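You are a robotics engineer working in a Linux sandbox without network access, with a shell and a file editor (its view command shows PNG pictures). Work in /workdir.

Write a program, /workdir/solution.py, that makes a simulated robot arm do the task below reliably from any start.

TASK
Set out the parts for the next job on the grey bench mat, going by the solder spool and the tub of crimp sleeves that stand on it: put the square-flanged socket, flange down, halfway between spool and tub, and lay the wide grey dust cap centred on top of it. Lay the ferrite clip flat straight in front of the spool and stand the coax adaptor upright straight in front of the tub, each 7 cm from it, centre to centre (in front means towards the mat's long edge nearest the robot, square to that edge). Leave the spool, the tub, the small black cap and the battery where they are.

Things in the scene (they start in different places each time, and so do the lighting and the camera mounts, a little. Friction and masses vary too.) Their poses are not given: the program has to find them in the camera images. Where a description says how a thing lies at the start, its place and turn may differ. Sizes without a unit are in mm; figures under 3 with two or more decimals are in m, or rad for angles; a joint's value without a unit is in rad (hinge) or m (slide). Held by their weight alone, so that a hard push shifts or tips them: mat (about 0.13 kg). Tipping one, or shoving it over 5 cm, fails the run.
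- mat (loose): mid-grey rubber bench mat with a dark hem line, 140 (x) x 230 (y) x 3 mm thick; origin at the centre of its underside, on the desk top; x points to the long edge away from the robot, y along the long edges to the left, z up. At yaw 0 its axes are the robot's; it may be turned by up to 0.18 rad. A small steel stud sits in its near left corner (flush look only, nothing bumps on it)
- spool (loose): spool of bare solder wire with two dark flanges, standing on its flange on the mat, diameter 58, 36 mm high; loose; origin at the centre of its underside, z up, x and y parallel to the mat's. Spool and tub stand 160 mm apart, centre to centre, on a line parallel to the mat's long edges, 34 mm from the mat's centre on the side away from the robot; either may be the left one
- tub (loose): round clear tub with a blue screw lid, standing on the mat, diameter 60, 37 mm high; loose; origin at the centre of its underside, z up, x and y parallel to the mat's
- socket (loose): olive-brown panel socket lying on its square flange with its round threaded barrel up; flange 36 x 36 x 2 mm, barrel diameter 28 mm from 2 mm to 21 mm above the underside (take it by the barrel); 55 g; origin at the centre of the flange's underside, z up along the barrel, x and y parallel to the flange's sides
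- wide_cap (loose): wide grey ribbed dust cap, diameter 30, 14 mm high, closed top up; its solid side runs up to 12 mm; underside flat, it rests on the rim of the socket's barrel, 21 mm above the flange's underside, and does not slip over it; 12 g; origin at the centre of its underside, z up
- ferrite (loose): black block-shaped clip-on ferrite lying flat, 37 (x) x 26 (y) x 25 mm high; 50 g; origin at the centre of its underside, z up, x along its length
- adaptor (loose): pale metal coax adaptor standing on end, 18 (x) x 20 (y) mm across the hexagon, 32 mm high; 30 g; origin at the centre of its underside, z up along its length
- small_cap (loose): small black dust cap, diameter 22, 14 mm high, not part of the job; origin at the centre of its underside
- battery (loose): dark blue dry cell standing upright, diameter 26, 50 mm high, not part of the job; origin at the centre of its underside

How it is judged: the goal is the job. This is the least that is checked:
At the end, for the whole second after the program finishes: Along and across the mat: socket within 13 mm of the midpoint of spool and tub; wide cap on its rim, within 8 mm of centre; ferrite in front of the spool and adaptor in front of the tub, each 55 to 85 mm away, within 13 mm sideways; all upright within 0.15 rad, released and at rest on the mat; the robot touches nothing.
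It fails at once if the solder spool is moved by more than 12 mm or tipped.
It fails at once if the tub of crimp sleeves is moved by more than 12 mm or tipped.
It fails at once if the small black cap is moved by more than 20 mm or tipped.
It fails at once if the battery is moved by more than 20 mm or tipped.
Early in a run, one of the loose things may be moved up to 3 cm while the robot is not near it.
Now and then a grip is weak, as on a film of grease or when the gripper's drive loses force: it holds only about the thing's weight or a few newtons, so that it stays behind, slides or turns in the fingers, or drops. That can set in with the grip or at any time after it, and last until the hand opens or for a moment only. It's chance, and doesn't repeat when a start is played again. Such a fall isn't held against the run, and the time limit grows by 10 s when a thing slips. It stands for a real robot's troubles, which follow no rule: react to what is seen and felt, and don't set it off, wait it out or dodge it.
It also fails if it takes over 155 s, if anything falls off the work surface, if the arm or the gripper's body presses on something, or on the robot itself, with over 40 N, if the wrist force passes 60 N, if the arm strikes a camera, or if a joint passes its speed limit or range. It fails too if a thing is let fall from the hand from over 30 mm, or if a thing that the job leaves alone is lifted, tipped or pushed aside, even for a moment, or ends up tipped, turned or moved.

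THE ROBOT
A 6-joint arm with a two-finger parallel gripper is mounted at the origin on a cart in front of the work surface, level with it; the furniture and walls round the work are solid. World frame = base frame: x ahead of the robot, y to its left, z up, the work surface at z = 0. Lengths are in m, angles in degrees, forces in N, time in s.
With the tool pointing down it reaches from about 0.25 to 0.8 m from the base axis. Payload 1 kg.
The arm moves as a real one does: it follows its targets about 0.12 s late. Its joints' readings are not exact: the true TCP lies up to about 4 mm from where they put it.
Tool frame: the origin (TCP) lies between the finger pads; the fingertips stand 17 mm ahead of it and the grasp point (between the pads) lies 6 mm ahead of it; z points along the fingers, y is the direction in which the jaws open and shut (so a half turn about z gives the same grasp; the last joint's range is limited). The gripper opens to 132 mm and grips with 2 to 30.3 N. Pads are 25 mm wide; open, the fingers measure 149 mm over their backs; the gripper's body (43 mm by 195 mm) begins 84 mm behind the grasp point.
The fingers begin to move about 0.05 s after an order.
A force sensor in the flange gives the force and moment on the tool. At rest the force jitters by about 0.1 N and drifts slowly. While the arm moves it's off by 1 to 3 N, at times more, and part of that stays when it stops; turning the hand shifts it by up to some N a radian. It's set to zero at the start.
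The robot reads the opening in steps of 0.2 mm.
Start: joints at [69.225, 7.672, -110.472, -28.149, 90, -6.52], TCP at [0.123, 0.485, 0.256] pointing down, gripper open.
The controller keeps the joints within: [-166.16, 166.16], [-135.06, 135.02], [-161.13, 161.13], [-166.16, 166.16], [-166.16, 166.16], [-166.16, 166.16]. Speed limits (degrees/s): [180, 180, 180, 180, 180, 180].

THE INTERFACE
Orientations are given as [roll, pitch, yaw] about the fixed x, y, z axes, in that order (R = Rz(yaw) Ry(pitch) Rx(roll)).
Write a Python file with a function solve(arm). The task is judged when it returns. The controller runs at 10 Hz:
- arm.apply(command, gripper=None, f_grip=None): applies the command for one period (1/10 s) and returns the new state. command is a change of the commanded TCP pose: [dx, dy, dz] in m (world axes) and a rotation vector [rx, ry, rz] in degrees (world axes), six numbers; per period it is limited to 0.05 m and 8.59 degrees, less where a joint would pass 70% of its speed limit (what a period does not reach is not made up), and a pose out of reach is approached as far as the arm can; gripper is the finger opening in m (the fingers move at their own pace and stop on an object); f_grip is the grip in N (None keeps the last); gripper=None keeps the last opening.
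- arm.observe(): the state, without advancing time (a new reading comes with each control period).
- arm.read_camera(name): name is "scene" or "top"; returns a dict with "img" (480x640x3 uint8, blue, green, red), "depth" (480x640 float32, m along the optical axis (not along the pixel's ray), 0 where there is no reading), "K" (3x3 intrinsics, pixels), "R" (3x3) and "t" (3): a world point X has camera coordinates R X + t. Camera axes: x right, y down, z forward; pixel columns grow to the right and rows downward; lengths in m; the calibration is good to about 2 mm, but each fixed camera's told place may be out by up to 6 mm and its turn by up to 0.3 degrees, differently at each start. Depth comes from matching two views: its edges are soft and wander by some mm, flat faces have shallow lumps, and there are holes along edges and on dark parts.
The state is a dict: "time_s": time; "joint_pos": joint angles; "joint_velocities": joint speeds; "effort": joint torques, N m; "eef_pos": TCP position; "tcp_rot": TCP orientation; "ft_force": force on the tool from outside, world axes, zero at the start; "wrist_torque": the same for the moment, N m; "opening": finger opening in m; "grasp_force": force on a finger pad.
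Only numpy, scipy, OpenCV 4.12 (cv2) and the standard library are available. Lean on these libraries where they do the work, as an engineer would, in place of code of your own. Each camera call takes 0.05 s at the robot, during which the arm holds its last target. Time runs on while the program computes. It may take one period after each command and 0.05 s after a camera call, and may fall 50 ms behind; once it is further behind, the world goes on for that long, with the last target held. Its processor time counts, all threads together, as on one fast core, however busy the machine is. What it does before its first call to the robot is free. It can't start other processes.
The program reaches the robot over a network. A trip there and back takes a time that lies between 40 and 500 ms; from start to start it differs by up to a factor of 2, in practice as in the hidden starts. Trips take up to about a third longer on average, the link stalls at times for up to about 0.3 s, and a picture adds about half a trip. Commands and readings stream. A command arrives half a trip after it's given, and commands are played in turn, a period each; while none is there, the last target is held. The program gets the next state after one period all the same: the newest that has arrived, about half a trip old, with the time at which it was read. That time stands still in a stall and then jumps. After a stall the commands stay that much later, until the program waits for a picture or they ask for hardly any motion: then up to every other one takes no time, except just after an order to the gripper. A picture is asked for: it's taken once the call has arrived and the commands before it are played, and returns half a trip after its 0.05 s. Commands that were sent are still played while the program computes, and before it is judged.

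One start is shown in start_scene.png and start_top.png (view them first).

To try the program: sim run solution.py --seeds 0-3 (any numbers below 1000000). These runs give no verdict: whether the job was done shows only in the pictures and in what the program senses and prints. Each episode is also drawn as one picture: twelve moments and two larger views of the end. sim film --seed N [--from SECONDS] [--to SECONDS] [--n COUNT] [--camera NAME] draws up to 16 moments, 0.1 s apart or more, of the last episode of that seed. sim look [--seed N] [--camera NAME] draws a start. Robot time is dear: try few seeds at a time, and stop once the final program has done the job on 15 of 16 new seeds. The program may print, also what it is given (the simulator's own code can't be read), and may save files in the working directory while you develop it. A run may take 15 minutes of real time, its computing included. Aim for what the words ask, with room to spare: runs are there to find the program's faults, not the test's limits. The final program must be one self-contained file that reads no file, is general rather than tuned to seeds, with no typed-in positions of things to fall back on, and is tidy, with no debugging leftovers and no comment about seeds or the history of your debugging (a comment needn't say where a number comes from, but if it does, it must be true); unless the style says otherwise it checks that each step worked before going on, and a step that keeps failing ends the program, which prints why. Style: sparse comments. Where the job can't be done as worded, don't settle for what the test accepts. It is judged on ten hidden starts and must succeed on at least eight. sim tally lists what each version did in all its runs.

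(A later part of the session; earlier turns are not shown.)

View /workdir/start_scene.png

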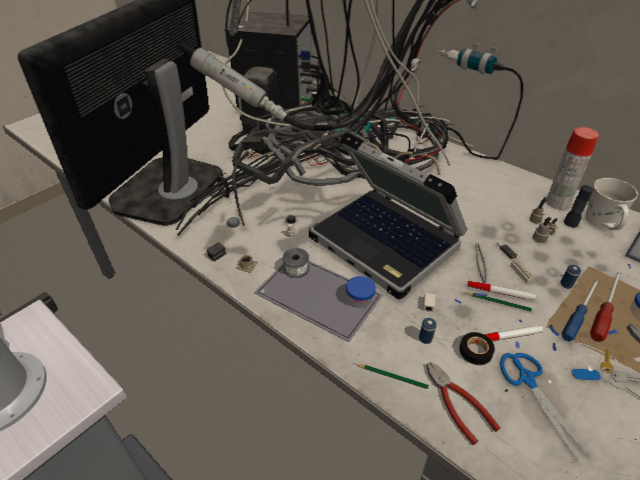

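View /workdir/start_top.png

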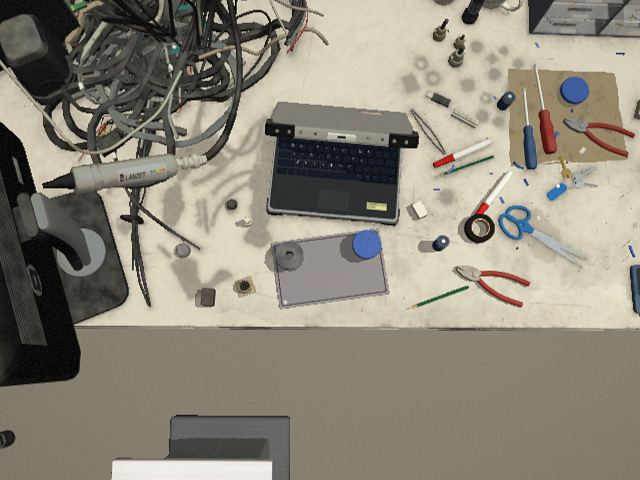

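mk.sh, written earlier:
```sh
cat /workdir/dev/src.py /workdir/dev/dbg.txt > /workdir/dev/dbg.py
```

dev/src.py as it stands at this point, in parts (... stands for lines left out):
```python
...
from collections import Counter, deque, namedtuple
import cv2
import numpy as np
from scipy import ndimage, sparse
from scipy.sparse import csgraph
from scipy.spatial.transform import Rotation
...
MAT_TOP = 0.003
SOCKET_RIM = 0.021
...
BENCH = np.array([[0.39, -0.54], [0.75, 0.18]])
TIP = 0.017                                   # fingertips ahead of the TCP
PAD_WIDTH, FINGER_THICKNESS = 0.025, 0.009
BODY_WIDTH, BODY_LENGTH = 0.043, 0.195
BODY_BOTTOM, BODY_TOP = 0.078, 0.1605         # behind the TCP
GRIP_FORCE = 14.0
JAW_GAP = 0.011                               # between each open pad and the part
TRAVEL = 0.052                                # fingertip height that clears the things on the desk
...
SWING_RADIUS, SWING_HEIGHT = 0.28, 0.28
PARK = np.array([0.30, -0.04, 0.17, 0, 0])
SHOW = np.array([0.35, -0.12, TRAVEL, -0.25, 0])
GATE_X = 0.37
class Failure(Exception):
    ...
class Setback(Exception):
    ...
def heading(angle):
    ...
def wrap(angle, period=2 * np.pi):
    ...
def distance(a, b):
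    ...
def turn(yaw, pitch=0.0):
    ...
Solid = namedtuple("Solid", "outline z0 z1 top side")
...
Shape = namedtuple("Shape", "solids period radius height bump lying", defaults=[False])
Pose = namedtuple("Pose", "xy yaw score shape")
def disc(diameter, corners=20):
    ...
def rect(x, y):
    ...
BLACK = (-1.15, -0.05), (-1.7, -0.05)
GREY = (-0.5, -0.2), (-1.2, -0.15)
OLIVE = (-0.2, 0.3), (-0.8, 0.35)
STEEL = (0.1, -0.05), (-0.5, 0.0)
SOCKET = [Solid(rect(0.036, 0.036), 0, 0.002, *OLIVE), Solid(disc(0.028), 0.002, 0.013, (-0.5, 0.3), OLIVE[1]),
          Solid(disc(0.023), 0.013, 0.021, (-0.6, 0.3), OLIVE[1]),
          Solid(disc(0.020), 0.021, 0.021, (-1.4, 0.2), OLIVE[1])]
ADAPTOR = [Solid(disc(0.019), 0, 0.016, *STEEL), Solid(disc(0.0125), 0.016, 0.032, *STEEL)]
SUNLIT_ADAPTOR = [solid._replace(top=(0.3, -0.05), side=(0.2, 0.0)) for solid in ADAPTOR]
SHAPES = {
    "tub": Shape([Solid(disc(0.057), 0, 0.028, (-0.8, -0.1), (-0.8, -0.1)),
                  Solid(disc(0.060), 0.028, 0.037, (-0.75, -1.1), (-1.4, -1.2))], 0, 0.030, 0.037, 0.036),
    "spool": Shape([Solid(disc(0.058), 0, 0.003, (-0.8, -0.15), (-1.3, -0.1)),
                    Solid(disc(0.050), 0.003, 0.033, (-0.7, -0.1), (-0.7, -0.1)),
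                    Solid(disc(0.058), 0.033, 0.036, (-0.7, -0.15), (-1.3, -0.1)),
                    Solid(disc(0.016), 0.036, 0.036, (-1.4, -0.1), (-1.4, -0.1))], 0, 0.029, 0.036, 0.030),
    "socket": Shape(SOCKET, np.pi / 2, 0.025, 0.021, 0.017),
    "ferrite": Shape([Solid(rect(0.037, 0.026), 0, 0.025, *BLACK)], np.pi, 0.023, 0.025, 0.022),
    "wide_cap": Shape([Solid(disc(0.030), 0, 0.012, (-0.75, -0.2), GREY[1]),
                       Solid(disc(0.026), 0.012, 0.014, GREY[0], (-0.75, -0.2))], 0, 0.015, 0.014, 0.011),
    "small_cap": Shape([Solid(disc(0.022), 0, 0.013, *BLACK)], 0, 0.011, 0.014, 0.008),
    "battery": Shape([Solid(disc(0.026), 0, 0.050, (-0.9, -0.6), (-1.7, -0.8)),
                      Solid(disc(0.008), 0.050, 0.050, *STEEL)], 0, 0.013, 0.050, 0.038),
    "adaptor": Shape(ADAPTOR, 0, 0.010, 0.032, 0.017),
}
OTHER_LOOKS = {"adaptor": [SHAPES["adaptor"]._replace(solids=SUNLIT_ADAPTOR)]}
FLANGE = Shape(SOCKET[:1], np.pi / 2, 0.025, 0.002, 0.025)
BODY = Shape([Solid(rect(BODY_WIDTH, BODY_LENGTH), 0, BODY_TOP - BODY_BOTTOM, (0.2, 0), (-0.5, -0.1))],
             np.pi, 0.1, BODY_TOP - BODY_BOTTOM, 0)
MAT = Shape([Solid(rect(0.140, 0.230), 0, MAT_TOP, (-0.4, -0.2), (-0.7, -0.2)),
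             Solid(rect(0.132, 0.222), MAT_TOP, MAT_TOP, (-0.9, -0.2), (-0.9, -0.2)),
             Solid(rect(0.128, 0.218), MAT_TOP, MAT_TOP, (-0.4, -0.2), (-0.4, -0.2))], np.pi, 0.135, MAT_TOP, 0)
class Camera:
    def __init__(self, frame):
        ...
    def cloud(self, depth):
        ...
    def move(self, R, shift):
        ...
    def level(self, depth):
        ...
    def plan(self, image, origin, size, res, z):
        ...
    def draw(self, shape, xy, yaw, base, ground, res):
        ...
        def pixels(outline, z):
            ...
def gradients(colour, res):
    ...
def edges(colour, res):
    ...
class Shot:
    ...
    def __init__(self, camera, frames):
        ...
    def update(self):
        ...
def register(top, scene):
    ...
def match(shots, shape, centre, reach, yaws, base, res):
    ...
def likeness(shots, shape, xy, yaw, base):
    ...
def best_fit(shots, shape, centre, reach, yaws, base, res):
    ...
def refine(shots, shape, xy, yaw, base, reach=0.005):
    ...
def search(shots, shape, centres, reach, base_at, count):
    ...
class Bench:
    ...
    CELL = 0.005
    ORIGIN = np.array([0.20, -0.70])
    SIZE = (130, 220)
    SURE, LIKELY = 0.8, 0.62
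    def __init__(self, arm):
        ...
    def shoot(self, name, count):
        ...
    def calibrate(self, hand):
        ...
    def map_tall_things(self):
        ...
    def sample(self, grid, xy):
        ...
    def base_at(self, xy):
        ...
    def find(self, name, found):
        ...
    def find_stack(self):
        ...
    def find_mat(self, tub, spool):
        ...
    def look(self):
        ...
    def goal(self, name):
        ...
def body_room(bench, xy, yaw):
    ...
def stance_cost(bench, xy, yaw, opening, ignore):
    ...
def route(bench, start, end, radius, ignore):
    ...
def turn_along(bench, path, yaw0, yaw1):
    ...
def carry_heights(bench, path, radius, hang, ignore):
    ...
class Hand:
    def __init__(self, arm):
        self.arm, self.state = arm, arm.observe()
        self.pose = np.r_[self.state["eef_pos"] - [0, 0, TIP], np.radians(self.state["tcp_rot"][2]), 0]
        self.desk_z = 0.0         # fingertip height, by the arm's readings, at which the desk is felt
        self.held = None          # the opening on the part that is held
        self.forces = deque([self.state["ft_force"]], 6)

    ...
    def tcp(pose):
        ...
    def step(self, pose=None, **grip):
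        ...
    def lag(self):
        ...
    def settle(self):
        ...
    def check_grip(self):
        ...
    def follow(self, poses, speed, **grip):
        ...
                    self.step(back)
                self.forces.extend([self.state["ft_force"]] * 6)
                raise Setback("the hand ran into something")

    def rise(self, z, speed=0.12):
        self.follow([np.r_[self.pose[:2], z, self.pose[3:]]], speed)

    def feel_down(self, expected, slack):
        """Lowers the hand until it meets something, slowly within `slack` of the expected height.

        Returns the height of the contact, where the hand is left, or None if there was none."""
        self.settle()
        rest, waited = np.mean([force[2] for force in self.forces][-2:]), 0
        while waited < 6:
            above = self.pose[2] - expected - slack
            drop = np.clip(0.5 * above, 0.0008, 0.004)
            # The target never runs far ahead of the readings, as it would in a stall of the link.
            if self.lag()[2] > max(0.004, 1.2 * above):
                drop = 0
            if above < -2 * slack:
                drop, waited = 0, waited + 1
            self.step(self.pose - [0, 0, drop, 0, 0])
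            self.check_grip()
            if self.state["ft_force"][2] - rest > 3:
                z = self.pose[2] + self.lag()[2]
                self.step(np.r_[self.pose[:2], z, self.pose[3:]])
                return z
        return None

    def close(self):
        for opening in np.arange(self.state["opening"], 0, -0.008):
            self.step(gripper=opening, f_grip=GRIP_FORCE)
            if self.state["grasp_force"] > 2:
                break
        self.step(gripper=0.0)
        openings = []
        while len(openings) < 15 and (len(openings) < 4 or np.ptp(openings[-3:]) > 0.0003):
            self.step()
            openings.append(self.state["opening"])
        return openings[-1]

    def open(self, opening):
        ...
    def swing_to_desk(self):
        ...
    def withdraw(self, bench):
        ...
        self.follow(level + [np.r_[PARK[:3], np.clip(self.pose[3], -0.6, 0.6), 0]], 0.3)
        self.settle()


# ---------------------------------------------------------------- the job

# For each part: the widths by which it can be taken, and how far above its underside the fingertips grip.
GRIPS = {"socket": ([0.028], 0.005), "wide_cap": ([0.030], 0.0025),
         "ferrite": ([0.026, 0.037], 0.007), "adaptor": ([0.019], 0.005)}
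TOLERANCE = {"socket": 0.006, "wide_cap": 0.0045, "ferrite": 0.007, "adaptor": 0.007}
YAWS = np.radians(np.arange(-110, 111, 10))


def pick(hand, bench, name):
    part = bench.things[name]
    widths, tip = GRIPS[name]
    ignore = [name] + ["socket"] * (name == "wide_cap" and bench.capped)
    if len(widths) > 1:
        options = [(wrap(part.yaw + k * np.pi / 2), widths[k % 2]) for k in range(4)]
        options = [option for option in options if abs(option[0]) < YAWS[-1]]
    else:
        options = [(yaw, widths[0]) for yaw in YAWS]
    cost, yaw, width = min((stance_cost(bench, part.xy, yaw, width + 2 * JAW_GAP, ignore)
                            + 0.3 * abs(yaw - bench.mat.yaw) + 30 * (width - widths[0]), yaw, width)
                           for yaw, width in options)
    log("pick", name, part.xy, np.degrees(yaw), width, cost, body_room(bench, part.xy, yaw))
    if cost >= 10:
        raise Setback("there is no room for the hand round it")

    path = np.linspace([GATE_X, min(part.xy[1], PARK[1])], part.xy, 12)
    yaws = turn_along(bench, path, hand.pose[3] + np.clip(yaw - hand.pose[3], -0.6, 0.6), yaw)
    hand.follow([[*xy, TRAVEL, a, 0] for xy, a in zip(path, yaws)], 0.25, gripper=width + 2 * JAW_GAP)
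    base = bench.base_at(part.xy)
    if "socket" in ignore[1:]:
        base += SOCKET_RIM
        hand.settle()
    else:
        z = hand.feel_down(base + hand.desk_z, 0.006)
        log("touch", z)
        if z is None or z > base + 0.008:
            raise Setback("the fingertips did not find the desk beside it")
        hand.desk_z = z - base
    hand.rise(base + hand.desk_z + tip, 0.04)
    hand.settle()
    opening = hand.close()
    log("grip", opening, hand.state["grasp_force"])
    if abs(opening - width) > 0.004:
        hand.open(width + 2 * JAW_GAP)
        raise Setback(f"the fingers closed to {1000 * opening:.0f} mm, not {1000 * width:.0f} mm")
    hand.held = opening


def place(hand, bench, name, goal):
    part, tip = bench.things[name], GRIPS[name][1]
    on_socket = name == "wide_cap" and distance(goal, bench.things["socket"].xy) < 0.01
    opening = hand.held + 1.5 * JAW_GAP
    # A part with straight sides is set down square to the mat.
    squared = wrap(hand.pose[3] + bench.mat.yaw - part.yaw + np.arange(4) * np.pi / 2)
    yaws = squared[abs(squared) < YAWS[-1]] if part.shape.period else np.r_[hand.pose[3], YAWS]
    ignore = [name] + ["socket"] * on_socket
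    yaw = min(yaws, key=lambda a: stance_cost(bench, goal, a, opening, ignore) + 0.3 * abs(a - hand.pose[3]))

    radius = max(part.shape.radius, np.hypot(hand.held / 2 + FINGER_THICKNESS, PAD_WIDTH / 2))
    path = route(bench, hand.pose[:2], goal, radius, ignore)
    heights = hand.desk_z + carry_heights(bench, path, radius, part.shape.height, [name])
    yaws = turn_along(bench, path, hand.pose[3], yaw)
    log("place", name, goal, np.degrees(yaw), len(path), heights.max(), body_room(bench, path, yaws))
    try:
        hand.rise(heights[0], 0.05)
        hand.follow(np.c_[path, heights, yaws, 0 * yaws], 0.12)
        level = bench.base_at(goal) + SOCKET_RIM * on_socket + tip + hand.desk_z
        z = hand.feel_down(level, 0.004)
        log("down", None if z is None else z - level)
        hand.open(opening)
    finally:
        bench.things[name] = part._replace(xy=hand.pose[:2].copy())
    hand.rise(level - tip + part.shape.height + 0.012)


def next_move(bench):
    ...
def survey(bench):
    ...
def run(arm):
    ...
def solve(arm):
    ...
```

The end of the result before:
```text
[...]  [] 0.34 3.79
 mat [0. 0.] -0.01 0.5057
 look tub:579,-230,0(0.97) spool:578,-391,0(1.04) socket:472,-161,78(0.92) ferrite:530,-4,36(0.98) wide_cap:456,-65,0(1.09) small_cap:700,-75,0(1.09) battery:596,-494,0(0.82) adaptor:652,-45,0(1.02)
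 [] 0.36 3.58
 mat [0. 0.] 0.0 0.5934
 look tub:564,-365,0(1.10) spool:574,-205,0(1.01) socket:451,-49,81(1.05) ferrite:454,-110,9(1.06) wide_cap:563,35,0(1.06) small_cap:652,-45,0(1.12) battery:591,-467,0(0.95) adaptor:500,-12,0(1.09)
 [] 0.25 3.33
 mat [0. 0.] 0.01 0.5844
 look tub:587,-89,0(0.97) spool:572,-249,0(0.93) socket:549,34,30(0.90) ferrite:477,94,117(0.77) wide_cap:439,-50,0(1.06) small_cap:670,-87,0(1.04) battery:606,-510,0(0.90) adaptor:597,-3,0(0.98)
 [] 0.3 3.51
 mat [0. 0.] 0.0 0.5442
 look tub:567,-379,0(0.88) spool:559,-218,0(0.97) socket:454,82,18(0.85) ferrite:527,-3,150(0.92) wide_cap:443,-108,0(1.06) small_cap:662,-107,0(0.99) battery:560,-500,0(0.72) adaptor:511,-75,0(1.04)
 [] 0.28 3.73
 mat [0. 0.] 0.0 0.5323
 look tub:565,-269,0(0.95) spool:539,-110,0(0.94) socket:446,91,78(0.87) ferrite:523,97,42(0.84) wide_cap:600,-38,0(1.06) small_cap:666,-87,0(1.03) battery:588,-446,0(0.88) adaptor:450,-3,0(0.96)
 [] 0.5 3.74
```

```bash
cd /workdir; cat > dev/run.sh <<'E'
cd /workdir; sh dev/mk.sh; sim run ${2:-dev/dbg.py} --seeds $1 > dev/out.txt; cat dev/out.txt >> dev/all.txt
awk '/^seed.*:/{s=$2; gsub(":","",s)} /ID /{print s,$2}' dev/out.txt | while read s k; do mv dev/r_$k.pkl dev/run$s.pkl; done
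E
sh dev/run.sh 1; cat dev/out.txt
```

```text
seed 1: ran (15.78 s, 1.72 s of it while the program computed)
  peaks (forces smoothed over 0.04 s; joint_speed as a share of its limit): {'wrist_N': 30.47, 'joint_speed': 0.46}
  printed:
    4.9 calib [ 0.003 -0.007] 0.6039
    6.5 mat [0. 0.] 0.0 0.5463
    6.5 look tub:549,-183,0(1.02) spool:575,-340,0(1.02) socket:465,-96,63(0.97) ferrite:542,9,39(1.05) wide_cap:563,-91,0(1.09) small_cap:644,-95,0(1.09) battery:587,-466,0(0.98) adaptor:453,30,0(1.00)
    6.5 pick ferrite [0.542 0.009] 39.0 0.026 0.155 0.0823
    14.0 touch -0.0021
    ferrite: the hand ran into something
    Stopped: the hand ran into something
    ID d79dc1
seed 1 drawn, picture: /workdir/pics/film_38_1.png
1 run
```

```bash
cd /workdir; cat > dev/tr.py <<'E'
import sys,pickle,numpy as np
T,_=pickle.load(open(f'dev/run{sys.argv[1]}.pkl','rb'))
for r in T[(T[:,0]>=float(sys.argv[2]))&(T[:,0]<=float(sys.argv[3]))]:
    print(f'{r[0]:.2f} p {r[1]*1e3:.0f} {r[2]*1e3:.0f} {r[3]*1e3:.1f} y{np.degrees(r[4]):.0f} lag {r[6]*1e3:.1f} {r[7]*1e3:.1f} {r[8]*1e3:.1f} F {r[9]:.1f} {r[10]:.1f} {r[11]:.1f} o{r[12]*1e3:.1f} g{r[13]:.1f}')
E
python dev/tr.py 1 10.5 16
```

```text
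10.57 p 542 9 52.0 y39 lag -11.0 -3.6 3.6 F -2.5 -0.6 -0.8 o48.0 g0.0
10.67 p 542 9 52.0 y39 lag -0.9 -0.5 3.6 F -2.7 -0.6 0.2 o48.0 g0.0
10.77 p 542 9 52.0 y39 lag 1.0 0.3 2.7 F -3.0 -1.0 -0.1 o48.0 g0.0
10.87 p 542 9 52.0 y39 lag 0.6 0.3 2.1 F -3.0 -0.8 0.1 o48.0 g0.0
10.97 p 542 9 52.0 y39 lag 0.4 0.3 1.6 F -2.8 -0.8 0.3 o48.0 g0.0
11.07 p 542 9 48.0 y39 lag 0.2 0.3 5.1 F -2.8 -0.9 0.1 o48.0 g0.0
11.18 p 542 9 44.0 y39 lag 0.0 0.3 8.5 F -2.8 -0.9 0.6 o48.0 g0.0
11.27 p 542 9 40.0 y39 lag -0.2 0.4 9.8 F -2.8 -1.0 -0.0 o48.0 g0.0
11.37 p 542 9 36.0 y39 lag 0.0 0.3 9.6 F -2.4 -0.6 0.5 o48.0 g0.0
11.47 p 542 9 32.0 y39 lag 0.2 0.3 9.5 F -2.3 -1.1 -0.0 o48.0 g0.0
11.57 p 542 9 28.0 y39 lag 0.4 0.3 9.6 F -3.0 -1.0 -0.3 o48.0 g0.0
11.67 p 542 9 24.0 y39 lag 0.5 0.3 9.7 F -3.3 -1.6 -0.2 o48.0 g0.0
11.78 p 542 9 20.0 y39 lag 0.5 0.3 9.4 F -2.9 -0.7 -0.1 o48.0 g0.0
11.87 p 542 9 16.0 y39 lag 0.4 0.3 9.7 F -3.2 -1.0 0.4 o48.0 g0.0
11.97 p 542 9 12.0 y39 lag 0.2 0.3 9.6 F -2.4 -1.5 0.3 o48.0 g0.0
12.07 p 542 9 12.0 y39 lag -0.1 0.3 5.5 F -2.7 -1.2 0.2 o48.0 g0.0
12.17 p 542 9 9.0 y39 lag -0.5 0.4 4.3 F -2.9 -0.7 -0.5 o48.0 g0.0
12.27 p 542 9 9.0 y39 lag -0.7 0.4 2.6 F -3.0 -0.6 -0.0 o48.0 g0.0
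12.37 p 542 9 7.5 y39 lag -0.6 0.4 2.7 F -3.1 -1.0 0.0 o48.0 g0.0
12.47 p 542 9 6.7 y39 lag -0.9 0.4 2.1 F -3.0 -0.8 0.7 o48.0 g0.0
12.57 p 542 9 5.9 y39 lag -0.8 0.4 2.1 F -3.0 -0.8 0.7 o48.0 g0.0
12.67 p 542 9 5.1 y39 lag -0.5 0.4 2.0 F -3.1 -0.6 0.8 o48.0 g0.0
12.77 p 542 9 4.3 y39 lag -0.2 0.4 2.2 F -3.5 -0.9 0.8 o48.0 g0.0
12.86 p 542 9 3.5 y39 lag -0.1 0.3 2.3 F -3.3 -0.7 0.5 o48.0 g0.0
12.97 p 542 9 2.7 y39 lag -0.0 0.3 2.3 F -2.9 -0.6 0.4 o48.0 g0.0
13.07 p 542 9 1.9 y39 lag 0.0 0.3 2.3 F -2.8 -1.0 0.5 o48.0 g0.0
13.17 p 542 9 1.1 y39 lag 0.0 0.3 2.3 F -3.1 -0.6 0.6 o48.0 g0.0
13.28 p 542 9 0.3 y39 lag 0.1 0.3 2.2 F -3.0 -0.8 0.3 o48.0 g0.0
13.37 p 542 9 -0.5 y39 lag 0.1 0.3 2.3 F -2.5 -0.7 0.7 o48.0 g0.0
13.47 p 542 9 -1.3 y39 lag 0.1 0.3 2.3 F -2.7 -0.9 0.7 o48.0 g0.0
13.57 p 542 9 -2.1 y39 lag 0.1 0.3 2.2 F -3.0 -0.8 0.4 o48.0 g0.0
13.67 p 542 9 -2.9 y39 lag 0.1 0.3 2.3 F -2.5 -0.8 0.4 o48.0 g0.0
13.77 p 542 9 -3.7 y39 lag 0.1 0.3 2.3 F -2.6 -0.6 -0.0 o48.0 g0.0
13.87 p 542 9 -4.5 y39 lag 0.1 0.3 2.4 F -7.4 -0.5 7.7 o48.0 g3.9
13.96 p 542 9 -2.1 y39 lag 0.2 0.3 -0.1 F -14.8 -1.3 16.2 o48.0 g8.2
14.07 p 542 9 -0.9 y39 lag 0.2 0.3 -1.3 F -21.1 -2.0 24.9 o48.2 g12.4
14.17 p 542 9 2.6 y39 lag 0.2 0.3 -4.8 F -20.8 -2.1 24.6 o48.2 g12.3
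14.27 p 542 9 9.7 y39 lag 0.1 0.3 -11.7 F -6.5 -1.3 5.9 o48.0 g3.0
14.38 p 542 9 2.6 y39 lag -0.4 0.4 -3.2 F -3.4 -0.8 -0.4 o48.0 g0.0
```

```bash
cd /workdir; python - <<'E'
s=open('dev/src.py').read()
a=s.index('    def feel_down(');b=s.index('    def close(')
s=s[:a]+'''    def lower(self, end, creep=-1.0):
        """Goes down by feel to the height `end`, very slowly below `creep`.

        Returns the height of the contact, where the hand is left, or None if there was none."""
        self.settle()
        rest, sag = np.mean([force[2] for force in self.forces][-2:]), self.lag()[2]
        for _ in range(120):
            z = self.pose[2] + self.lag()[2] - sag
            if z < end + 0.0006:
                return None
            # Bounding the target's lead over the readings bounds the force, also when the link stalls.
            drop, lead = (0.0016, 0.0038) if self.pose[2] > creep else (0.0006, 0.0018)
            target = np.clip(max(z - lead, end), self.pose[2] - drop, self.pose[2])
            self.step(np.r_[self.pose[:2], target, self.pose[3:]])
            self.check_grip()
            if self.state["ft_force"][2] - rest > 3:
                z = self.pose[2] + self.lag()[2]
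                self.step(np.r_[self.pose[:2], z, self.pose[3:]])
                for _ in range(4):
                    self.step()
                return z
        raise Setback("the arm did not go down")

'''+s[b:]
a=s.index('    if "socket" in ignore[1:]:');b=s.index('    opening = hand.close()')
s=s[:a]+'''    base += SOCKET_RIM * len(ignore[1:])
    hand.rise(min(TRAVEL, base + hand.desk_z + part.shape.height + 0.006))
    if not hand.desk_felt and base <= MAT_TOP:
        z = hand.lower(base - 0.007, base + 0.005)
        log("touch", z)
        if z is None or z > base + 0.006:
            raise Setback("the fingertips did not find the desk beside it")
        hand.desk_z, hand.desk_felt = z - base, True
        hand.rise(z + tip, 0.04)
    elif hand.lower(base + hand.desk_z + tip) is not None:
        raise Setback("the fingertips came down on something")
    hand.settle()
'''+s[b:]
s=s.replace("z = hand.feel_down(level, 0.004)","hand.rise(level + 0.012, 0.03)\n        z = hand.lower(level - 0.003, level + 0.002)")
s=s.replace("        self.held = None          #","        self.desk_felt = False\n        self.held = None          #")
s=s.replace('[0.030], 0.0025','[0.030], 0.002')
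open('dev/src.py','w').write(s)
E
sh dev/run.sh 1; cat dev/out.txt
```

```text
seed 1: ran (128.76 s, 3.08 s of it while the program computed)
  peaks (forces smoothed over 0.04 s; joint_speed as a share of its limit): {'wrist_N': 23.42, 'joint_speed': 0.48}
  printed:
    4.9 calib [ 0.003 -0.007] 0.605
    6.5 mat [0. 0.] 0.0 0.5458
    6.5 look tub:549,-183,0(1.02) spool:575,-340,0(1.02) socket:465,-96,63(0.97) ferrite:542,9,39(1.05) wide_cap:563,-91,0(1.09) small_cap:644,-95,0(1.10) battery:587,-466,0(0.98) adaptor:453,30,0(1.00)
    6.5 pick ferrite [0.542 0.009] 39.0 0.026 0.155 0.0823
    16.2 touch -0.0021
    ferrite: the hand ran into something
    19.4 look tub:549,-183,0(1.02) spool:575,-340,0(1.02) socket:465,-96,63(0.97) ferrite:542,9,39(1.05) wide_cap:563,-91,0(1.09) small_cap:644,-95,0(1.09) battery:587,-466,0(0.97) adaptor:453,30,0(1.00)
    19.4 pick ferrite [0.542 0.009] 39.0 0.026 0.155 0.0823
    26.3 grip 0.0259 13.9596
    26.3 place ferrite [ 0.5059 -0.3514] 9.4031 62 0.0509 0.0823
    33.8 down 0.0002
    37.3 look tub:549,-183,0(1.02) spool:575,-340,0(1.02) socket:465,-96,63(0.97) ferrite:506,-352,9(1.01) wide_cap:563,-91,0(1.09) small_cap:644,-95,0(1.10) battery:587,-466,0(0.97) adaptor:453,30,0(1.00)
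    37.3 pick socket [ 0.465 -0.096] 10.0 0.028 0.0031 0.183
    44.3 grip 0.0267 13.8705
    44.3 place socket [ 0.562  -0.2615] -43.5969 35 0.0239 0.1017
    50.9 down -0.0002
    54.5 look tub:549,-183,0(1.02) spool:575,-340,0(1.03) socket:562,-260,12(0.94) ferrite:506,-352,9(1.01) wide_cap:563,-91,0(1.10) small_cap:644,-95,0(1.10) battery:587,-466,0(0.97) adaptor:453,30,0(1.00)
    54.5 pick wide_cap [ 0.563 -0.091] 10.0 0.03 0.0031 0.1206
    wide_cap: the arm did not go down
    72.5 look tub:549,-183,0(1.02) spool:575,-340,0(1.02) socket:562,-260,12(0.95) ferrite:506,-352,9(1.01) wide_cap:563,-91,0(1.09) small_cap:644,-95,0(1.10) battery:587,-466,0(0.97) adaptor:453,30,0(1.00)
    72.5 pick wide_cap [ 0.563 -0.091] 10.0 0.03 0.0031 0.1206
    wide_cap: the arm did not go down
    90.5 look tub:549,-183,0(1.02) spool:575,-340,0(1.02) socket:562,-260,12(0.92) ferrite:506,-352,9(1.01) wide_cap:563,-91,0(1.09) small_cap:644,-95,0(1.10) battery:587,-466,0(0.97) adaptor:453,30,0(1.00)
    90.5 pick wide_cap [ 0.563 -0.091] 10.0 0.03 0.0031 0.1206
    wide_cap: the arm did not go down
    108.4 look tub:549,-183,0(1.02) spool:575,-340,0(1.03) socket:562,-260,12(0.95) ferrite:506,-352,9(1.01) wide_cap:563,-91,0(1.09) small_cap:644,-95,0(1.10) battery:587,-466,0(0.97) adaptor:453,30,0(1.00)
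    108.4 pick wide_cap [ 0.563 -0.091] 10.0 0.03 0.0031 0.1206
    wide_cap: the arm did not go down
    126.3 look tub:549,-183,0(1.02) spool:575,-340,0(1.02) socket:562,-260,12(0.93) ferrite:506,-352,9(1.01) wide_cap:563,-91,0(1.09) small_cap:644,-95,0(1.10) battery:587,-466,0(0.97) adaptor:453,30,0(1.00)
    Stopped: the wide_cap is still not in place after 4 tries
    ID d79dc1
seed 1 drawn, picture: /workdir/pics/film_39_1.png
1 run
```

```bash
cd /workdir; python dev/tr.py 1 15.8 17; echo; python dev/tr.py 1 21.5 35.5; echo; python dev/tr.py 1 56.5 60.5
```

```text
15.90 p 542 9 -2.1 y39 lag 0.2 0.3 -0.0 F -17.0 -2.0 18.9 o48.0 g9.4
16.00 p 542 9 -2.1 y39 lag 0.2 0.3 -0.0 F -17.2 -2.1 18.6 o48.0 g9.4
16.10 p 542 9 -2.1 y39 lag 0.2 0.3 -0.0 F -16.9 -1.9 18.9 o48.0 g9.4
16.21 p 542 9 -2.1 y39 lag 0.2 0.3 -0.0 F -17.2 -2.2 18.6 o48.0 g9.4
16.31 p 542 9 -0.9 y39 lag 0.2 0.3 -1.2 F -17.2 -2.1 18.8 o48.0 g9.4
16.40 p 542 9 1.4 y39 lag 0.2 0.3 -3.5 F -16.9 -2.2 18.6 o48.0 g9.4
16.51 p 542 9 3.7 y39 lag 0.2 0.3 -5.9 F -14.4 -2.1 17.1 o48.0 g8.6
16.60 p 542 9 4.9 y39 lag -0.1 0.4 -6.9 F -3.4 -0.8 -0.3 o48.0 g0.0
16.70 p 542 9 3.7 y39 lag -0.2 0.4 -3.9 F -3.5 -0.9 -0.2 o48.0 g0.0
16.81 p 542 9 1.4 y39 lag 0.7 0.3 2.2 F -3.3 -0.7 -0.0 o48.0 g0.0
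16.91 p 542 9 -0.9 y39 lag 1.1 0.2 5.9 F -2.9 -0.9 -0.4 o48.0 g0.0
17.00 p 542 9 2.6 y39 lag 1.1 0.2 2.4 F -3.1 -0.7 -0.0 o48.0 g0.0

21.60 p 495 -4 52.0 y39 lag -50.0 -16.4 -0.0 F -4.5 -1.7 -0.1 o48.0 g0.0
21.70 p 519 2 52.0 y39 lag -49.9 -16.4 0.1 F -3.1 -1.1 0.7 o48.0 g0.0
21.80 p 534 7 52.0 y39 lag -42.1 -14.3 0.0 F -3.0 -0.5 0.8 o48.0 g0.0
21.90 p 542 9 52.0 y39 lag -27.0 -10.1 0.1 F -3.7 -1.5 0.4 o48.0 g0.0
22.00 p 542 9 48.1 y39 lag -9.9 -5.3 4.1 F -2.4 -0.8 -0.1 o48.0 g0.0
22.09 p 542 9 40.4 y39 lag -1.4 -2.8 11.6 F -2.2 -0.4 0.5 o48.0 g0.0
22.19 p 542 9 32.7 y39 lag -0.1 -1.6 16.0 F -3.4 -0.6 -0.2 o48.0 g0.0
22.29 p 542 9 28.9 y39 lag 0.4 -1.1 13.9 F -2.7 -0.8 0.7 o48.0 g0.0
22.39 p 542 9 28.9 y39 lag 0.2 -0.6 6.1 F -2.7 -0.7 0.1 o48.0 g0.0
22.48 p 542 9 28.9 y39 lag -0.1 -0.3 1.1 F -2.6 -1.1 -0.0 o48.0 g0.0
22.60 p 542 9 28.9 y39 lag 0.1 -0.0 0.1 F -3.0 -0.4 0.8 o48.0 g0.0
22.70 p 542 9 27.3 y39 lag 0.2 0.1 1.8 F -3.3 -0.9 0.4 o48.0 g0.0
22.79 p 542 9 25.7 y39 lag 0.4 0.2 3.5 F -2.9 -0.7 0.4 o48.0 g0.0
22.90 p 542 9 25.3 y39 lag 0.8 0.2 3.8 F -2.7 -0.6 0.7 o48.0 g0.0
22.99 p 542 9 25.2 y39 lag 0.7 0.2 2.3 F -2.8 -0.7 0.4 o48.0 g0.0
23.09 p 542 9 23.6 y39 lag 0.4 0.2 2.6 F -3.3 -0.3 0.1 o48.0 g0.0
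23.19 p 542 9 22.3 y39 lag 0.5 0.2 3.6 F -3.0 -0.5 0.5 o48.0 g0.0
23.29 p 542 9 22.0 y39 lag 0.5 0.2 2.8 F -2.7 -0.8 0.7 o48.0 g0.0
23.39 p 542 9 21.0 y39 lag 0.3 0.2 2.3 F -3.0 -1.0 0.1 o48.0 g0.0
23.49 p 542 9 19.4 y39 lag 0.2 0.2 3.2 F -2.7 -1.1 0.3 o48.0 g0.0
23.59 p 542 9 18.7 y39 lag 0.3 0.2 3.2 F -3.0 -0.6 0.5 o48.0 g0.0
23.69 p 542 9 18.0 y39 lag 0.2 0.2 2.4 F -2.6 -0.7 -0.1 o48.0 g0.0
23.78 p 542 9 16.6 y39 lag -0.0 0.2 2.7 F -2.6 -0.7 0.2 o48.0 g0.0
23.89 p 542 9 15.4 y39 lag -0.0 0.2 3.2 F -2.6 -1.0 0.3 o48.0 g0.0
23.99 p 542 9 14.7 y39 lag -0.0 0.2 2.8 F -2.8 -0.3 0.1 o48.0 g0.0
24.09 p 542 9 13.6 y39 lag -0.2 0.2 2.4 F -3.0 -0.8 -0.0 o48.0 g0.0
24.19 p 542 9 12.2 y39 lag -0.3 0.2 2.9 F -3.1 -0.9 0.6 o48.0 g0.0
24.29 p 542 9 11.2 y39 lag -0.3 0.2 3.0 F -3.0 -1.0 0.5 o48.0 g0.0
24.39 p 542 9 10.3 y39 lag -0.4 0.2 2.5 F -3.3 -0.8 0.1 o48.0 g0.0
24.49 p 542 9 8.9 y39 lag -0.6 0.2 2.6 F -2.5 -0.6 -0.1 o48.0 g0.0
24.59 p 542 9 7.6 y39 lag -0.7 0.3 2.9 F -2.8 -1.0 -0.2 o48.0 g0.0
24.69 p 542 9 6.6 y39 lag -0.8 0.3 2.7 F -2.8 -0.6 0.0 o48.0 g0.0
24.79 p 542 9 5.4 y39 lag -1.0 0.3 2.4 F -2.8 -0.7 0.2 o48.0 g0.0
24.89 p 542 9 4.9 y39 lag -1.1 0.3 1.7 F -3.0 -1.1 0.2 o48.0 g0.0
25.00 p 542 9 4.9 y39 lag -0.5 0.2 0.9 F -2.5 -1.1 0.2 o48.0 g0.0
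25.09 p 542 9 4.9 y39 lag -0.3 0.2 0.4 F -2.3 -1.1 0.4 o48.0 g0.0
25.19 p 542 9 4.9 y39 lag -0.2 0.2 0.3 F -2.4 -1.1 0.2 o48.0 g0.0
25.30 p 542 9 4.9 y39 lag -0.0 0.2 0.4 F -2.8 -0.7 0.3 o48.0 g0.0
25.39 p 542 9 4.9 y39 lag -0.0 0.2 0.4 F -3.1 -0.7 0.4 o48.0 g0.0
25.49 p 542 9 4.9 y39 lag 0.0 0.2 0.4 F -2.8 -0.7 0.1 o45.3 g0.0
25.60 p 542 9 4.9 y39 lag 0.0 0.2 0.4 F -2.7 -0.5 0.5 o36.9 g0.0
25.69 p 542 9 4.9 y39 lag 0.0 0.2 0.4 F -2.6 -0.6 0.2 o30.0 g0.0
25.79 p 542 9 4.9 y39 lag 0.1 0.2 0.5 F -2.7 -0.8 0.2 o25.9 g14.0
25.89 p 542 9 4.9 y39 lag 0.1 0.2 0.4 F -2.7 -0.7 0.3 o25.9 g14.0
25.99 p 542 9 4.9 y39 lag 0.1 0.2 0.4 F -2.7 -0.7 0.5 o25.9 g14.0
26.09 p 542 9 4.9 y39 lag 0.1 0.2 0.4 F -2.8 -0.8 0.5 o25.9 g14.0
26.18 p 542 9 4.9 y39 lag 0.1 0.2 0.4 F -2.6 -0.6 0.3 o25.9 g14.0
26.29 p 542 9 4.9 y39 lag 0.1 0.2 0.5 F -2.7 -0.6 0.3 o25.9 g14.0
26.38 p 542 9 6.4 y39 lag 0.1 0.2 -1.1 F -2.9 -0.7 0.6 o25.9 g14.0
26.49 p 542 9 9.5 y39 lag 0.1 0.2 -4.1 F -2.7 -0.8 0.2 o25.9 g14.0
26.59 p 542 9 14.1 y39 lag 0.1 0.2 -8.8 F -2.7 -0.5 0.6 o25.9 g14.0
26.69 p 542 9 18.7 y39 lag -0.5 0.2 -12.1 F -3.5 -0.9 -0.2 o25.9 g14.0
26.78 p 542 9 23.3 y39 lag 0.2 0.2 -12.0 F -3.0 -0.8 -0.4 o25.9 g14.0
26.80 p 542 9 26.4 y39 lag 0.4 0.2 -14.0 F -3.4 -1.4 -0.2 o25.9 g14.0
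27.00 p 542 9 27.9 y39 lag 1.8 0.0 -4.3 F -2.7 -0.8 0.0 o25.9 g14.0
27.09 p 540 6 27.9 y39 lag 4.1 3.3 -2.5 F -2.8 -0.8 -0.4 o25.9 g14.0
27.19 p 536 -1 27.9 y39 lag 7.0 10.2 -1.6 F -2.9 -0.8 -0.7 o25.9 g14.0
27.30 p 530 -11 27.9 y38 lag 12.5 20.5 0.4 F -2.8 -0.8 -0.6 o25.9 g14.0
27.39 p 525 -22 27.9 y37 lag 15.2 30.9 0.5 F -2.7 0.2 -0.4 o25.9 g14.0
27.49 p 522 -33 27.9 y37 lag 14.3 36.6 0.1 F -3.0 -0.4 -0.4 o25.9 g14.0
27.59 p 520 -45 29.1 y36 lag 10.5 37.4 -1.1 F -2.6 -0.6 -0.4 o25.9 g14.0
27.70 p 520 -56 32.6 y35 lag 5.4 35.4 -4.5 F -2.7 -0.8 -0.2 o25.9 g14.0
27.79 p 519 -66 38.3 y34 lag 2.8 34.6 -10.0 F -3.7 -0.8 0.3 o25.9 g14.0
27.89 p 518 -75 44.8 y33 lag 2.3 32.8 -15.4 F -3.3 -0.4 -1.2 o25.9 g14.0
28.00 p 517 -86 49.0 y32 lag 2.7 31.4 -16.4 F -3.1 -1.5 -0.3 o25.9 g14.0
28.10 p 517 -96 49.6 y31 lag 1.2 32.2 -12.5 F -2.7 -0.2 -0.2 o25.9 g14.0
28.19 p 517 -107 46.0 y30 lag -0.6 34.0 -3.2 F -3.6 -0.3 -0.5 o25.9 g14.0
28.30 p 517 -117 40.2 y30 lag -0.6 32.5 8.5 F -3.3 -0.7 -0.5 o25.9 g14.0
28.35 p 515 -126 33.9 y29 lag 2.2 36.4 16.1 F -2.9 -0.9 -0.1 o25.9 g14.0
28.49 p 509 -135 29.8 y28 lag 9.1 29.8 20.3 F -2.7 -0.9 0.6 o25.9 g14.0
28.58 p 501 -143 27.9 y28 lag 16.5 29.2 16.8 F -3.0 -1.3 0.0 o25.9 g14.0
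28.69 p 493 -152 27.9 y27 lag 22.3 27.6 8.8 F -3.9 -0.6 -0.9 o25.9 g14.0
28.79 p 486 -161 27.9 y26 lag 26.7 27.0 4.9 F -2.9 -0.5 0.3 o25.9 g14.0
28.90 p 480 -171 27.9 y25 lag 23.7 28.2 1.1 F -3.5 -0.7 -0.1 o25.9 g14.0
28.99 p 476 -182 27.9 y24 lag 17.9 32.0 -2.1 F -3.8 -0.4 -0.3 o25.9 g14.0
29.08 p 475 -194 27.9 y23 lag 11.8 35.6 -2.0 F -3.8 -1.0 -0.6 o25.9 g14.0
29.19 p 476 -205 27.9 y22 lag 4.9 36.6 -0.6 F -4.8 -0.5 -0.4 o25.9 g14.0
29.29 p 478 -217 27.9 y21 lag -1.4 37.4 -0.1 F -5.0 -1.0 -0.7 o25.9 g14.0
29.40 p 482 -228 27.9 y20 lag -7.9 36.5 0.8 F -5.1 0.6 -1.2 o25.9 g14.0
29.49 p 487 -239 27.9 y20 lag -11.1 35.9 2.6 F -4.7 -0.6 -0.2 o25.9 g14.0
29.59 p 491 -250 27.9 y19 lag -12.9 35.1 2.3 F -3.7 -0.7 -0.6 o25.9 g14.0
29.69 p 494 -261 27.9 y18 lag -12.3 35.4 1.3 F -4.7 -0.3 -1.0 o25.9 g14.0
29.80 p 495 -273 27.9 y17 lag -8.5 35.4 0.9 F -4.9 -0.6 -0.9 o25.9 g14.0
29.88 p 495 -285 27.9 y16 lag -5.0 38.1 0.9 F -4.4 -0.1 -0.5 o25.9 g14.0
29.98 p 495 -297 27.9 y15 lag -1.8 38.8 0.8 F -4.1 -0.3 -0.8 o25.9 g14.0
30.09 p 495 -309 27.9 y14 lag -0.2 38.1 0.6 F -4.7 0.2 -0.8 o25.9 g14.0
30.19 p 495 -321 27.9 y13 lag 0.0 38.1 0.5 F -5.5 -0.0 -0.9 o25.9 g14.0
30.29 p 496 -332 27.9 y12 lag -0.7 37.9 0.5 F -5.0 -0.6 0.5 o25.9 g14.0
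30.39 p 499 -343 27.9 y10 lag -4.3 36.3 0.5 F -5.0 0.7 -0.5 o25.9 g14.0
30.49 p 503 -349 27.9 y10 lag -7.9 30.8 0.5 F -4.4 -0.0 -1.2 o25.9 g14.0
30.60 p 506 -351 27.9 y9 lag -10.1 20.7 0.4 F -4.8 -0.1 -0.2 o25.9 g14.0
30.69 p 506 -351 27.0 y9 lag -7.4 11.0 1.4 F -5.9 -0.3 -0.1 o25.9 g14.0
30.80 p 506 -351 25.2 y9 lag -3.4 3.2 3.3 F -5.4 -1.1 0.4 o25.9 g14.0
30.89 p 506 -351 22.6 y9 lag -0.6 0.4 5.8 F -5.4 -0.2 0.1 o25.9 g14.0
30.99 p 506 -351 20.8 y9 lag -0.0 -0.1 6.8 F -5.2 -0.7 -0.3 o25.9 g14.0
31.09 p 506 -351 19.9 y9 lag -0.5 0.3 5.9 F -5.3 0.0 -0.3 o25.9 g14.0
31.19 p 506 -351 19.9 y9 lag -0.5 0.3 3.5 F -5.3 -0.0 -0.3 o25.9 g14.0
31.29 p 506 -351 19.9 y9 lag -0.5 0.3 1.3 F -5.5 -0.5 -0.1 o25.9 g14.0
31.39 p 506 -351 19.9 y9 lag -0.5 0.3 0.2 F -5.6 -0.3 -0.2 o25.9 g14.0
31.49 p 506 -351 18.3 y9 lag -0.4 0.2 1.7 F -5.9 -0.6 -0.2 o25.9 g14.0
31.59 p 506 -351 16.7 y9 lag -0.3 0.2 3.4 F -5.6 -0.2 -0.0 o25.9 g14.0
31.69 p 506 -351 16.1 y9 lag -0.0 -0.1 3.3 F -6.0 -0.3 -0.5 o25.9 g14.0
31.79 p 506 -351 15.4 y9 lag -0.1 -0.0 2.2 F -5.7 -0.4 -0.1 o25.9 g14.0
31.89 p 506 -351 13.8 y9 lag -0.2 0.0 2.7 F -5.6 -0.0 -0.3 o25.9 g14.0
32.00 p 506 -351 12.5 y9 lag -0.2 0.0 3.3 F -5.5 -0.2 -0.0 o25.9 g14.0
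32.09 p 506 -351 11.8 y9 lag -0.1 -0.0 2.9 F -5.7 -0.0 -0.2 o25.9 g14.0
32.19 p 506 -351 10.7 y9 lag -0.1 -0.1 2.6 F -5.7 -0.4 -0.2 o25.9 g14.0
32.29 p 506 -351 9.3 y9 lag -0.1 -0.0 3.0 F -5.5 -0.5 0.1 o25.9 g14.0
32.39 p 506 -351 9.3 y9 lag -0.0 -0.1 2.2 F -5.3 -0.1 -0.2 o25.9 g14.0
32.49 p 506 -351 9.3 y9 lag -0.1 -0.1 0.9 F -5.9 0.2 -0.2 o25.9 g14.0
32.59 p 506 -351 8.7 y9 lag -0.2 0.0 0.9 F -6.0 -0.3 -0.5 o25.9 g14.0
32.70 p 506 -351 8.1 y9 lag -0.1 -0.0 1.6 F -6.0 -0.2 0.2 o25.9 g14.0
32.79 p 506 -351 7.7 y9 lag -0.0 -0.1 1.8 F -6.0 -0.1 -0.1 o25.9 g14.0
32.89 p 506 -351 7.5 y9 lag -0.1 0.0 1.2 F -5.6 -0.1 0.2 o25.9 g14.0
33.00 p 506 -351 6.9 y9 lag -0.2 0.1 1.2 F -5.9 -0.3 0.2 o25.9 g14.0
33.09 p 506 -351 6.3 y9 lag 0.0 -0.1 1.8 F -5.8 -0.6 -0.2 o25.9 g14.0
33.18 p 506 -351 6.1 y9 lag 0.3 -0.3 2.0 F -6.0 -0.0 2.7 o25.9 g14.0
33.29 p 506 -351 6.1 y9 lag 0.6 -0.6 2.0 F -6.7 0.6 5.7 o25.9 g14.0
33.39 p 506 -351 8.1 y9 lag 0.8 -0.7 -0.0 F -6.9 0.8 6.6 o25.9 g14.0
33.50 p 506 -351 8.1 y9 lag 0.8 -0.8 -0.0 F -7.0 0.9 7.0 o25.9 g14.0
33.60 p 506 -351 8.1 y9 lag 0.8 -0.7 -0.0 F -7.3 0.9 6.8 o25.9 g14.0
33.69 p 506 -351 8.1 y9 lag 0.8 -0.8 -0.0 F -7.2 1.0 6.6 o25.9 g14.0
33.79 p 506 -351 8.1 y9 lag 0.8 -0.8 -0.0 F -7.0 1.0 6.8 o25.9 g14.0
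33.89 p 506 -351 8.1 y9 lag 0.8 -0.8 -0.0 F -7.1 0.8 6.8 o25.9 g14.0
33.99 p 506 -351 8.1 y9 lag 0.5 -0.5 -0.4 F -5.8 -0.6 -0.2 o28.8 g0.0
34.09 p 506 -351 8.1 y9 lag 0.3 -0.3 -0.6 F -5.5 -0.7 0.5 o40.3 g0.0
34.19 p 506 -351 8.1 y9 lag 0.2 -0.2 -0.7 F -5.3 -0.3 0.2 o42.2 g0.0
34.30 p 506 -351 11.4 y9 lag 0.1 -0.1 -4.2 F -5.7 -0.5 0.4 o42.4 g0.0
34.40 p 506 -351 18.0 y9 lag -0.0 -0.1 -10.6 F -5.5 -0.5 -0.5 o42.4 g0.0
34.49 p 506 -351 28.0 y9 lag 0.2 -0.2 -17.8 F -5.7 -0.3 -0.4 o42.4 g0.0
34.59 p 506 -351 34.6 y9 lag 0.5 -0.5 -17.9 F -5.5 -0.6 -0.2 o42.4 g0.0
34.69 p 506 -351 37.9 y9 lag 0.4 -0.4 -12.1 F -5.8 -0.5 0.0 o42.4 g0.0
34.80 p 506 -351 40.2 y9 lag 0.7 -0.6 -5.4 F -5.3 -0.9 0.5 o42.4 g0.0
34.89 p 506 -351 44.9 y9 lag 0.5 -0.5 -6.3 F -5.4 -0.6 -0.2 o42.4 g0.0
34.99 p 506 -351 49.6 y9 lag 0.0 -0.1 -9.3 F -5.5 -0.7 0.1 o42.4 g0.0
35.09 p 506 -351 52.0 y9 lag -0.3 0.3 -8.5 F -5.3 -0.3 -0.0 o42.4 g0.0
35.19 p 496 -351 52.0 y9 lag 9.8 0.5 -3.7 F -5.5 -0.4 -0.2 o42.4 g0.0
35.29 p 476 -351 52.0 y9 lag 29.8 0.5 0.0 F -5.1 -0.6 -0.2 o42.4 g0.0
35.38 p 446 -351 52.0 y9 lag 55.2 2.5 0.8 F -3.9 0.4 -0.2 o42.4 g0.0
35.49 p 417 -351 52.0 y9 lag 67.5 3.5 0.2 F -4.0 -0.7 0.6 o42.4 g0.0

56.52 p 418 -91 52.0 y2 lag -47.7 6.2 7.7 F -6.6 -0.3 -0.6 o52.0 g0.0
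56.62 p 442 -91 52.0 y4 lag -50.9 0.6 -0.3 F -7.0 -1.3 -0.5 o52.0 g0.0
56.72 p 466 -91 52.0 y5 lag -53.4 -0.8 -1.3 F -5.5 0.7 -0.2 o52.0 g0.0
56.82 p 490 -91 52.0 y6 lag -52.5 -1.1 -0.4 F -5.7 -0.1 0.1 o52.0 g0.0
56.92 p 515 -91 52.0 y7 lag -52.3 -1.1 -0.2 F -5.7 -0.1 1.7 o52.0 g0.0
57.02 p 539 -91 52.0 y9 lag -52.4 -1.1 -0.3 F -5.8 0.1 0.4 o52.0 g0.0
57.12 p 555 -91 52.0 y10 lag -44.3 -1.1 -0.3 F -5.9 -1.1 0.4 o52.0 g0.0
57.22 p 563 -91 52.0 y10 lag -28.7 -1.2 -0.2 F -5.0 0.8 -0.9 o52.0 g0.0
57.31 p 563 -91 48.2 y10 lag -12.2 -1.3 3.7 F -4.5 0.1 -0.5 o52.0 g0.0
57.41 p 563 -91 40.6 y10 lag -2.7 -1.1 11.0 F -5.6 -0.7 0.6 o52.0 g0.0
57.52 p 563 -91 29.3 y10 lag -0.5 -0.7 19.7 F -5.7 0.3 0.5 o52.0 g0.0
57.62 p 563 -91 21.7 y10 lag -0.1 -0.5 21.6 F -5.6 -0.4 1.1 o52.0 g0.0
57.72 p 563 -91 17.9 y10 lag 0.1 -0.3 15.4 F -4.9 0.2 0.9 o52.0 g0.0
57.83 p 563 -91 17.9 y10 lag -0.7 0.1 4.9 F -5.2 -0.3 0.6 o52.0 g0.0
57.92 p 563 -91 17.9 y10 lag -0.9 0.3 0.3 F -5.7 0.3 -0.1 o52.0 g0.0
58.02 p 563 -91 17.9 y10 lag -0.6 0.3 -0.4 F -5.8 -0.2 0.8 o52.0 g0.0
58.12 p 563 -91 16.3 y10 lag -0.5 0.4 1.3 F -5.9 -0.2 0.7 o52.0 g0.0
58.22 p 563 -91 14.7 y10 lag -0.5 0.4 3.0 F -6.1 -0.1 0.4 o52.0 g0.0
58.32 p 563 -91 14.2 y10 lag -0.0 0.3 3.5 F -5.7 0.2 0.1 o52.0 g0.0
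58.42 p 563 -91 14.2 y10 lag -0.1 0.3 1.9 F -5.3 0.1 0.0 o52.0 g0.0
58.52 p 563 -91 12.7 y10 lag -0.1 0.3 2.2 F -5.6 -0.2 0.2 o52.0 g0.0
58.62 p 563 -91 11.5 y10 lag 0.1 0.2 3.2 F -5.6 -0.0 0.3 o52.0 g0.0
58.73 p 563 -91 11.2 y10 lag 0.2 0.2 2.6 F -5.2 -0.4 0.2 o52.0 g0.0
58.82 p 563 -91 10.3 y10 lag 0.1 0.2 2.0 F -5.1 -0.2 -0.3 o52.0 g0.0
58.92 p 563 -91 8.9 y10 lag -0.0 0.3 2.6 F -5.4 -0.0 -0.1 o52.0 g0.0
59.02 p 563 -91 8.1 y10 lag 0.1 0.2 3.0 F -5.4 -0.4 -0.0 o52.0 g0.0
59.12 p 563 -91 7.6 y10 lag 0.1 0.2 2.2 F -5.6 -0.5 0.5 o52.0 g0.0
59.22 p 563 -91 6.4 y10 lag 0.0 0.3 2.3 F -5.7 -0.3 0.3 o52.0 g0.0
59.32 p 563 -91 5.3 y10 lag 0.0 0.2 2.8 F -5.3 -0.6 0.2 o52.0 g0.0
59.42 p 563 -91 4.7 y10 lag 0.2 0.2 2.6 F -5.2 -0.2 0.3 o52.0 g0.0
59.52 p 563 -91 3.8 y10 lag 0.1 0.2 2.3 F -5.2 -0.3 0.4 o52.0 g0.0
59.62 p 563 -91 2.7 y10 lag 0.0 0.2 2.5 F -5.3 -0.2 0.5 o52.0 g0.0
59.73 p 563 -91 1.7 y10 lag 0.1 0.2 2.7 F -5.5 -0.1 0.2 o52.0 g0.0
59.83 p 563 -91 1.0 y10 lag 0.1 0.2 2.4 F -5.4 -0.3 -0.1 o52.0 g0.0
59.92 p 563 -91 -0.0 y10 lag 0.1 0.2 2.5 F -5.0 -0.5 0.3 o52.0 g0.0
60.02 p 563 -91 -0.1 y10 lag 0.1 0.2 1.7 F -5.5 -0.5 0.4 o52.0 g0.0
60.12 p 563 -91 -0.1 y10 lag 0.1 0.2 0.8 F -5.7 -0.4 -0.2 o52.0 g0.0
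60.23 p 563 -91 -0.1 y10 lag 0.0 0.3 0.4 F -5.8 -0.6 -0.1 o52.0 g0.0
60.32 p 563 -91 -0.1 y10 lag 0.0 0.2 0.4 F -5.6 -0.4 0.1 o52.0 g0.0
60.42 p 563 -91 -0.1 y10 lag 0.0 0.2 0.4 F -5.6 -0.2 -0.1 o52.0 g0.0
```

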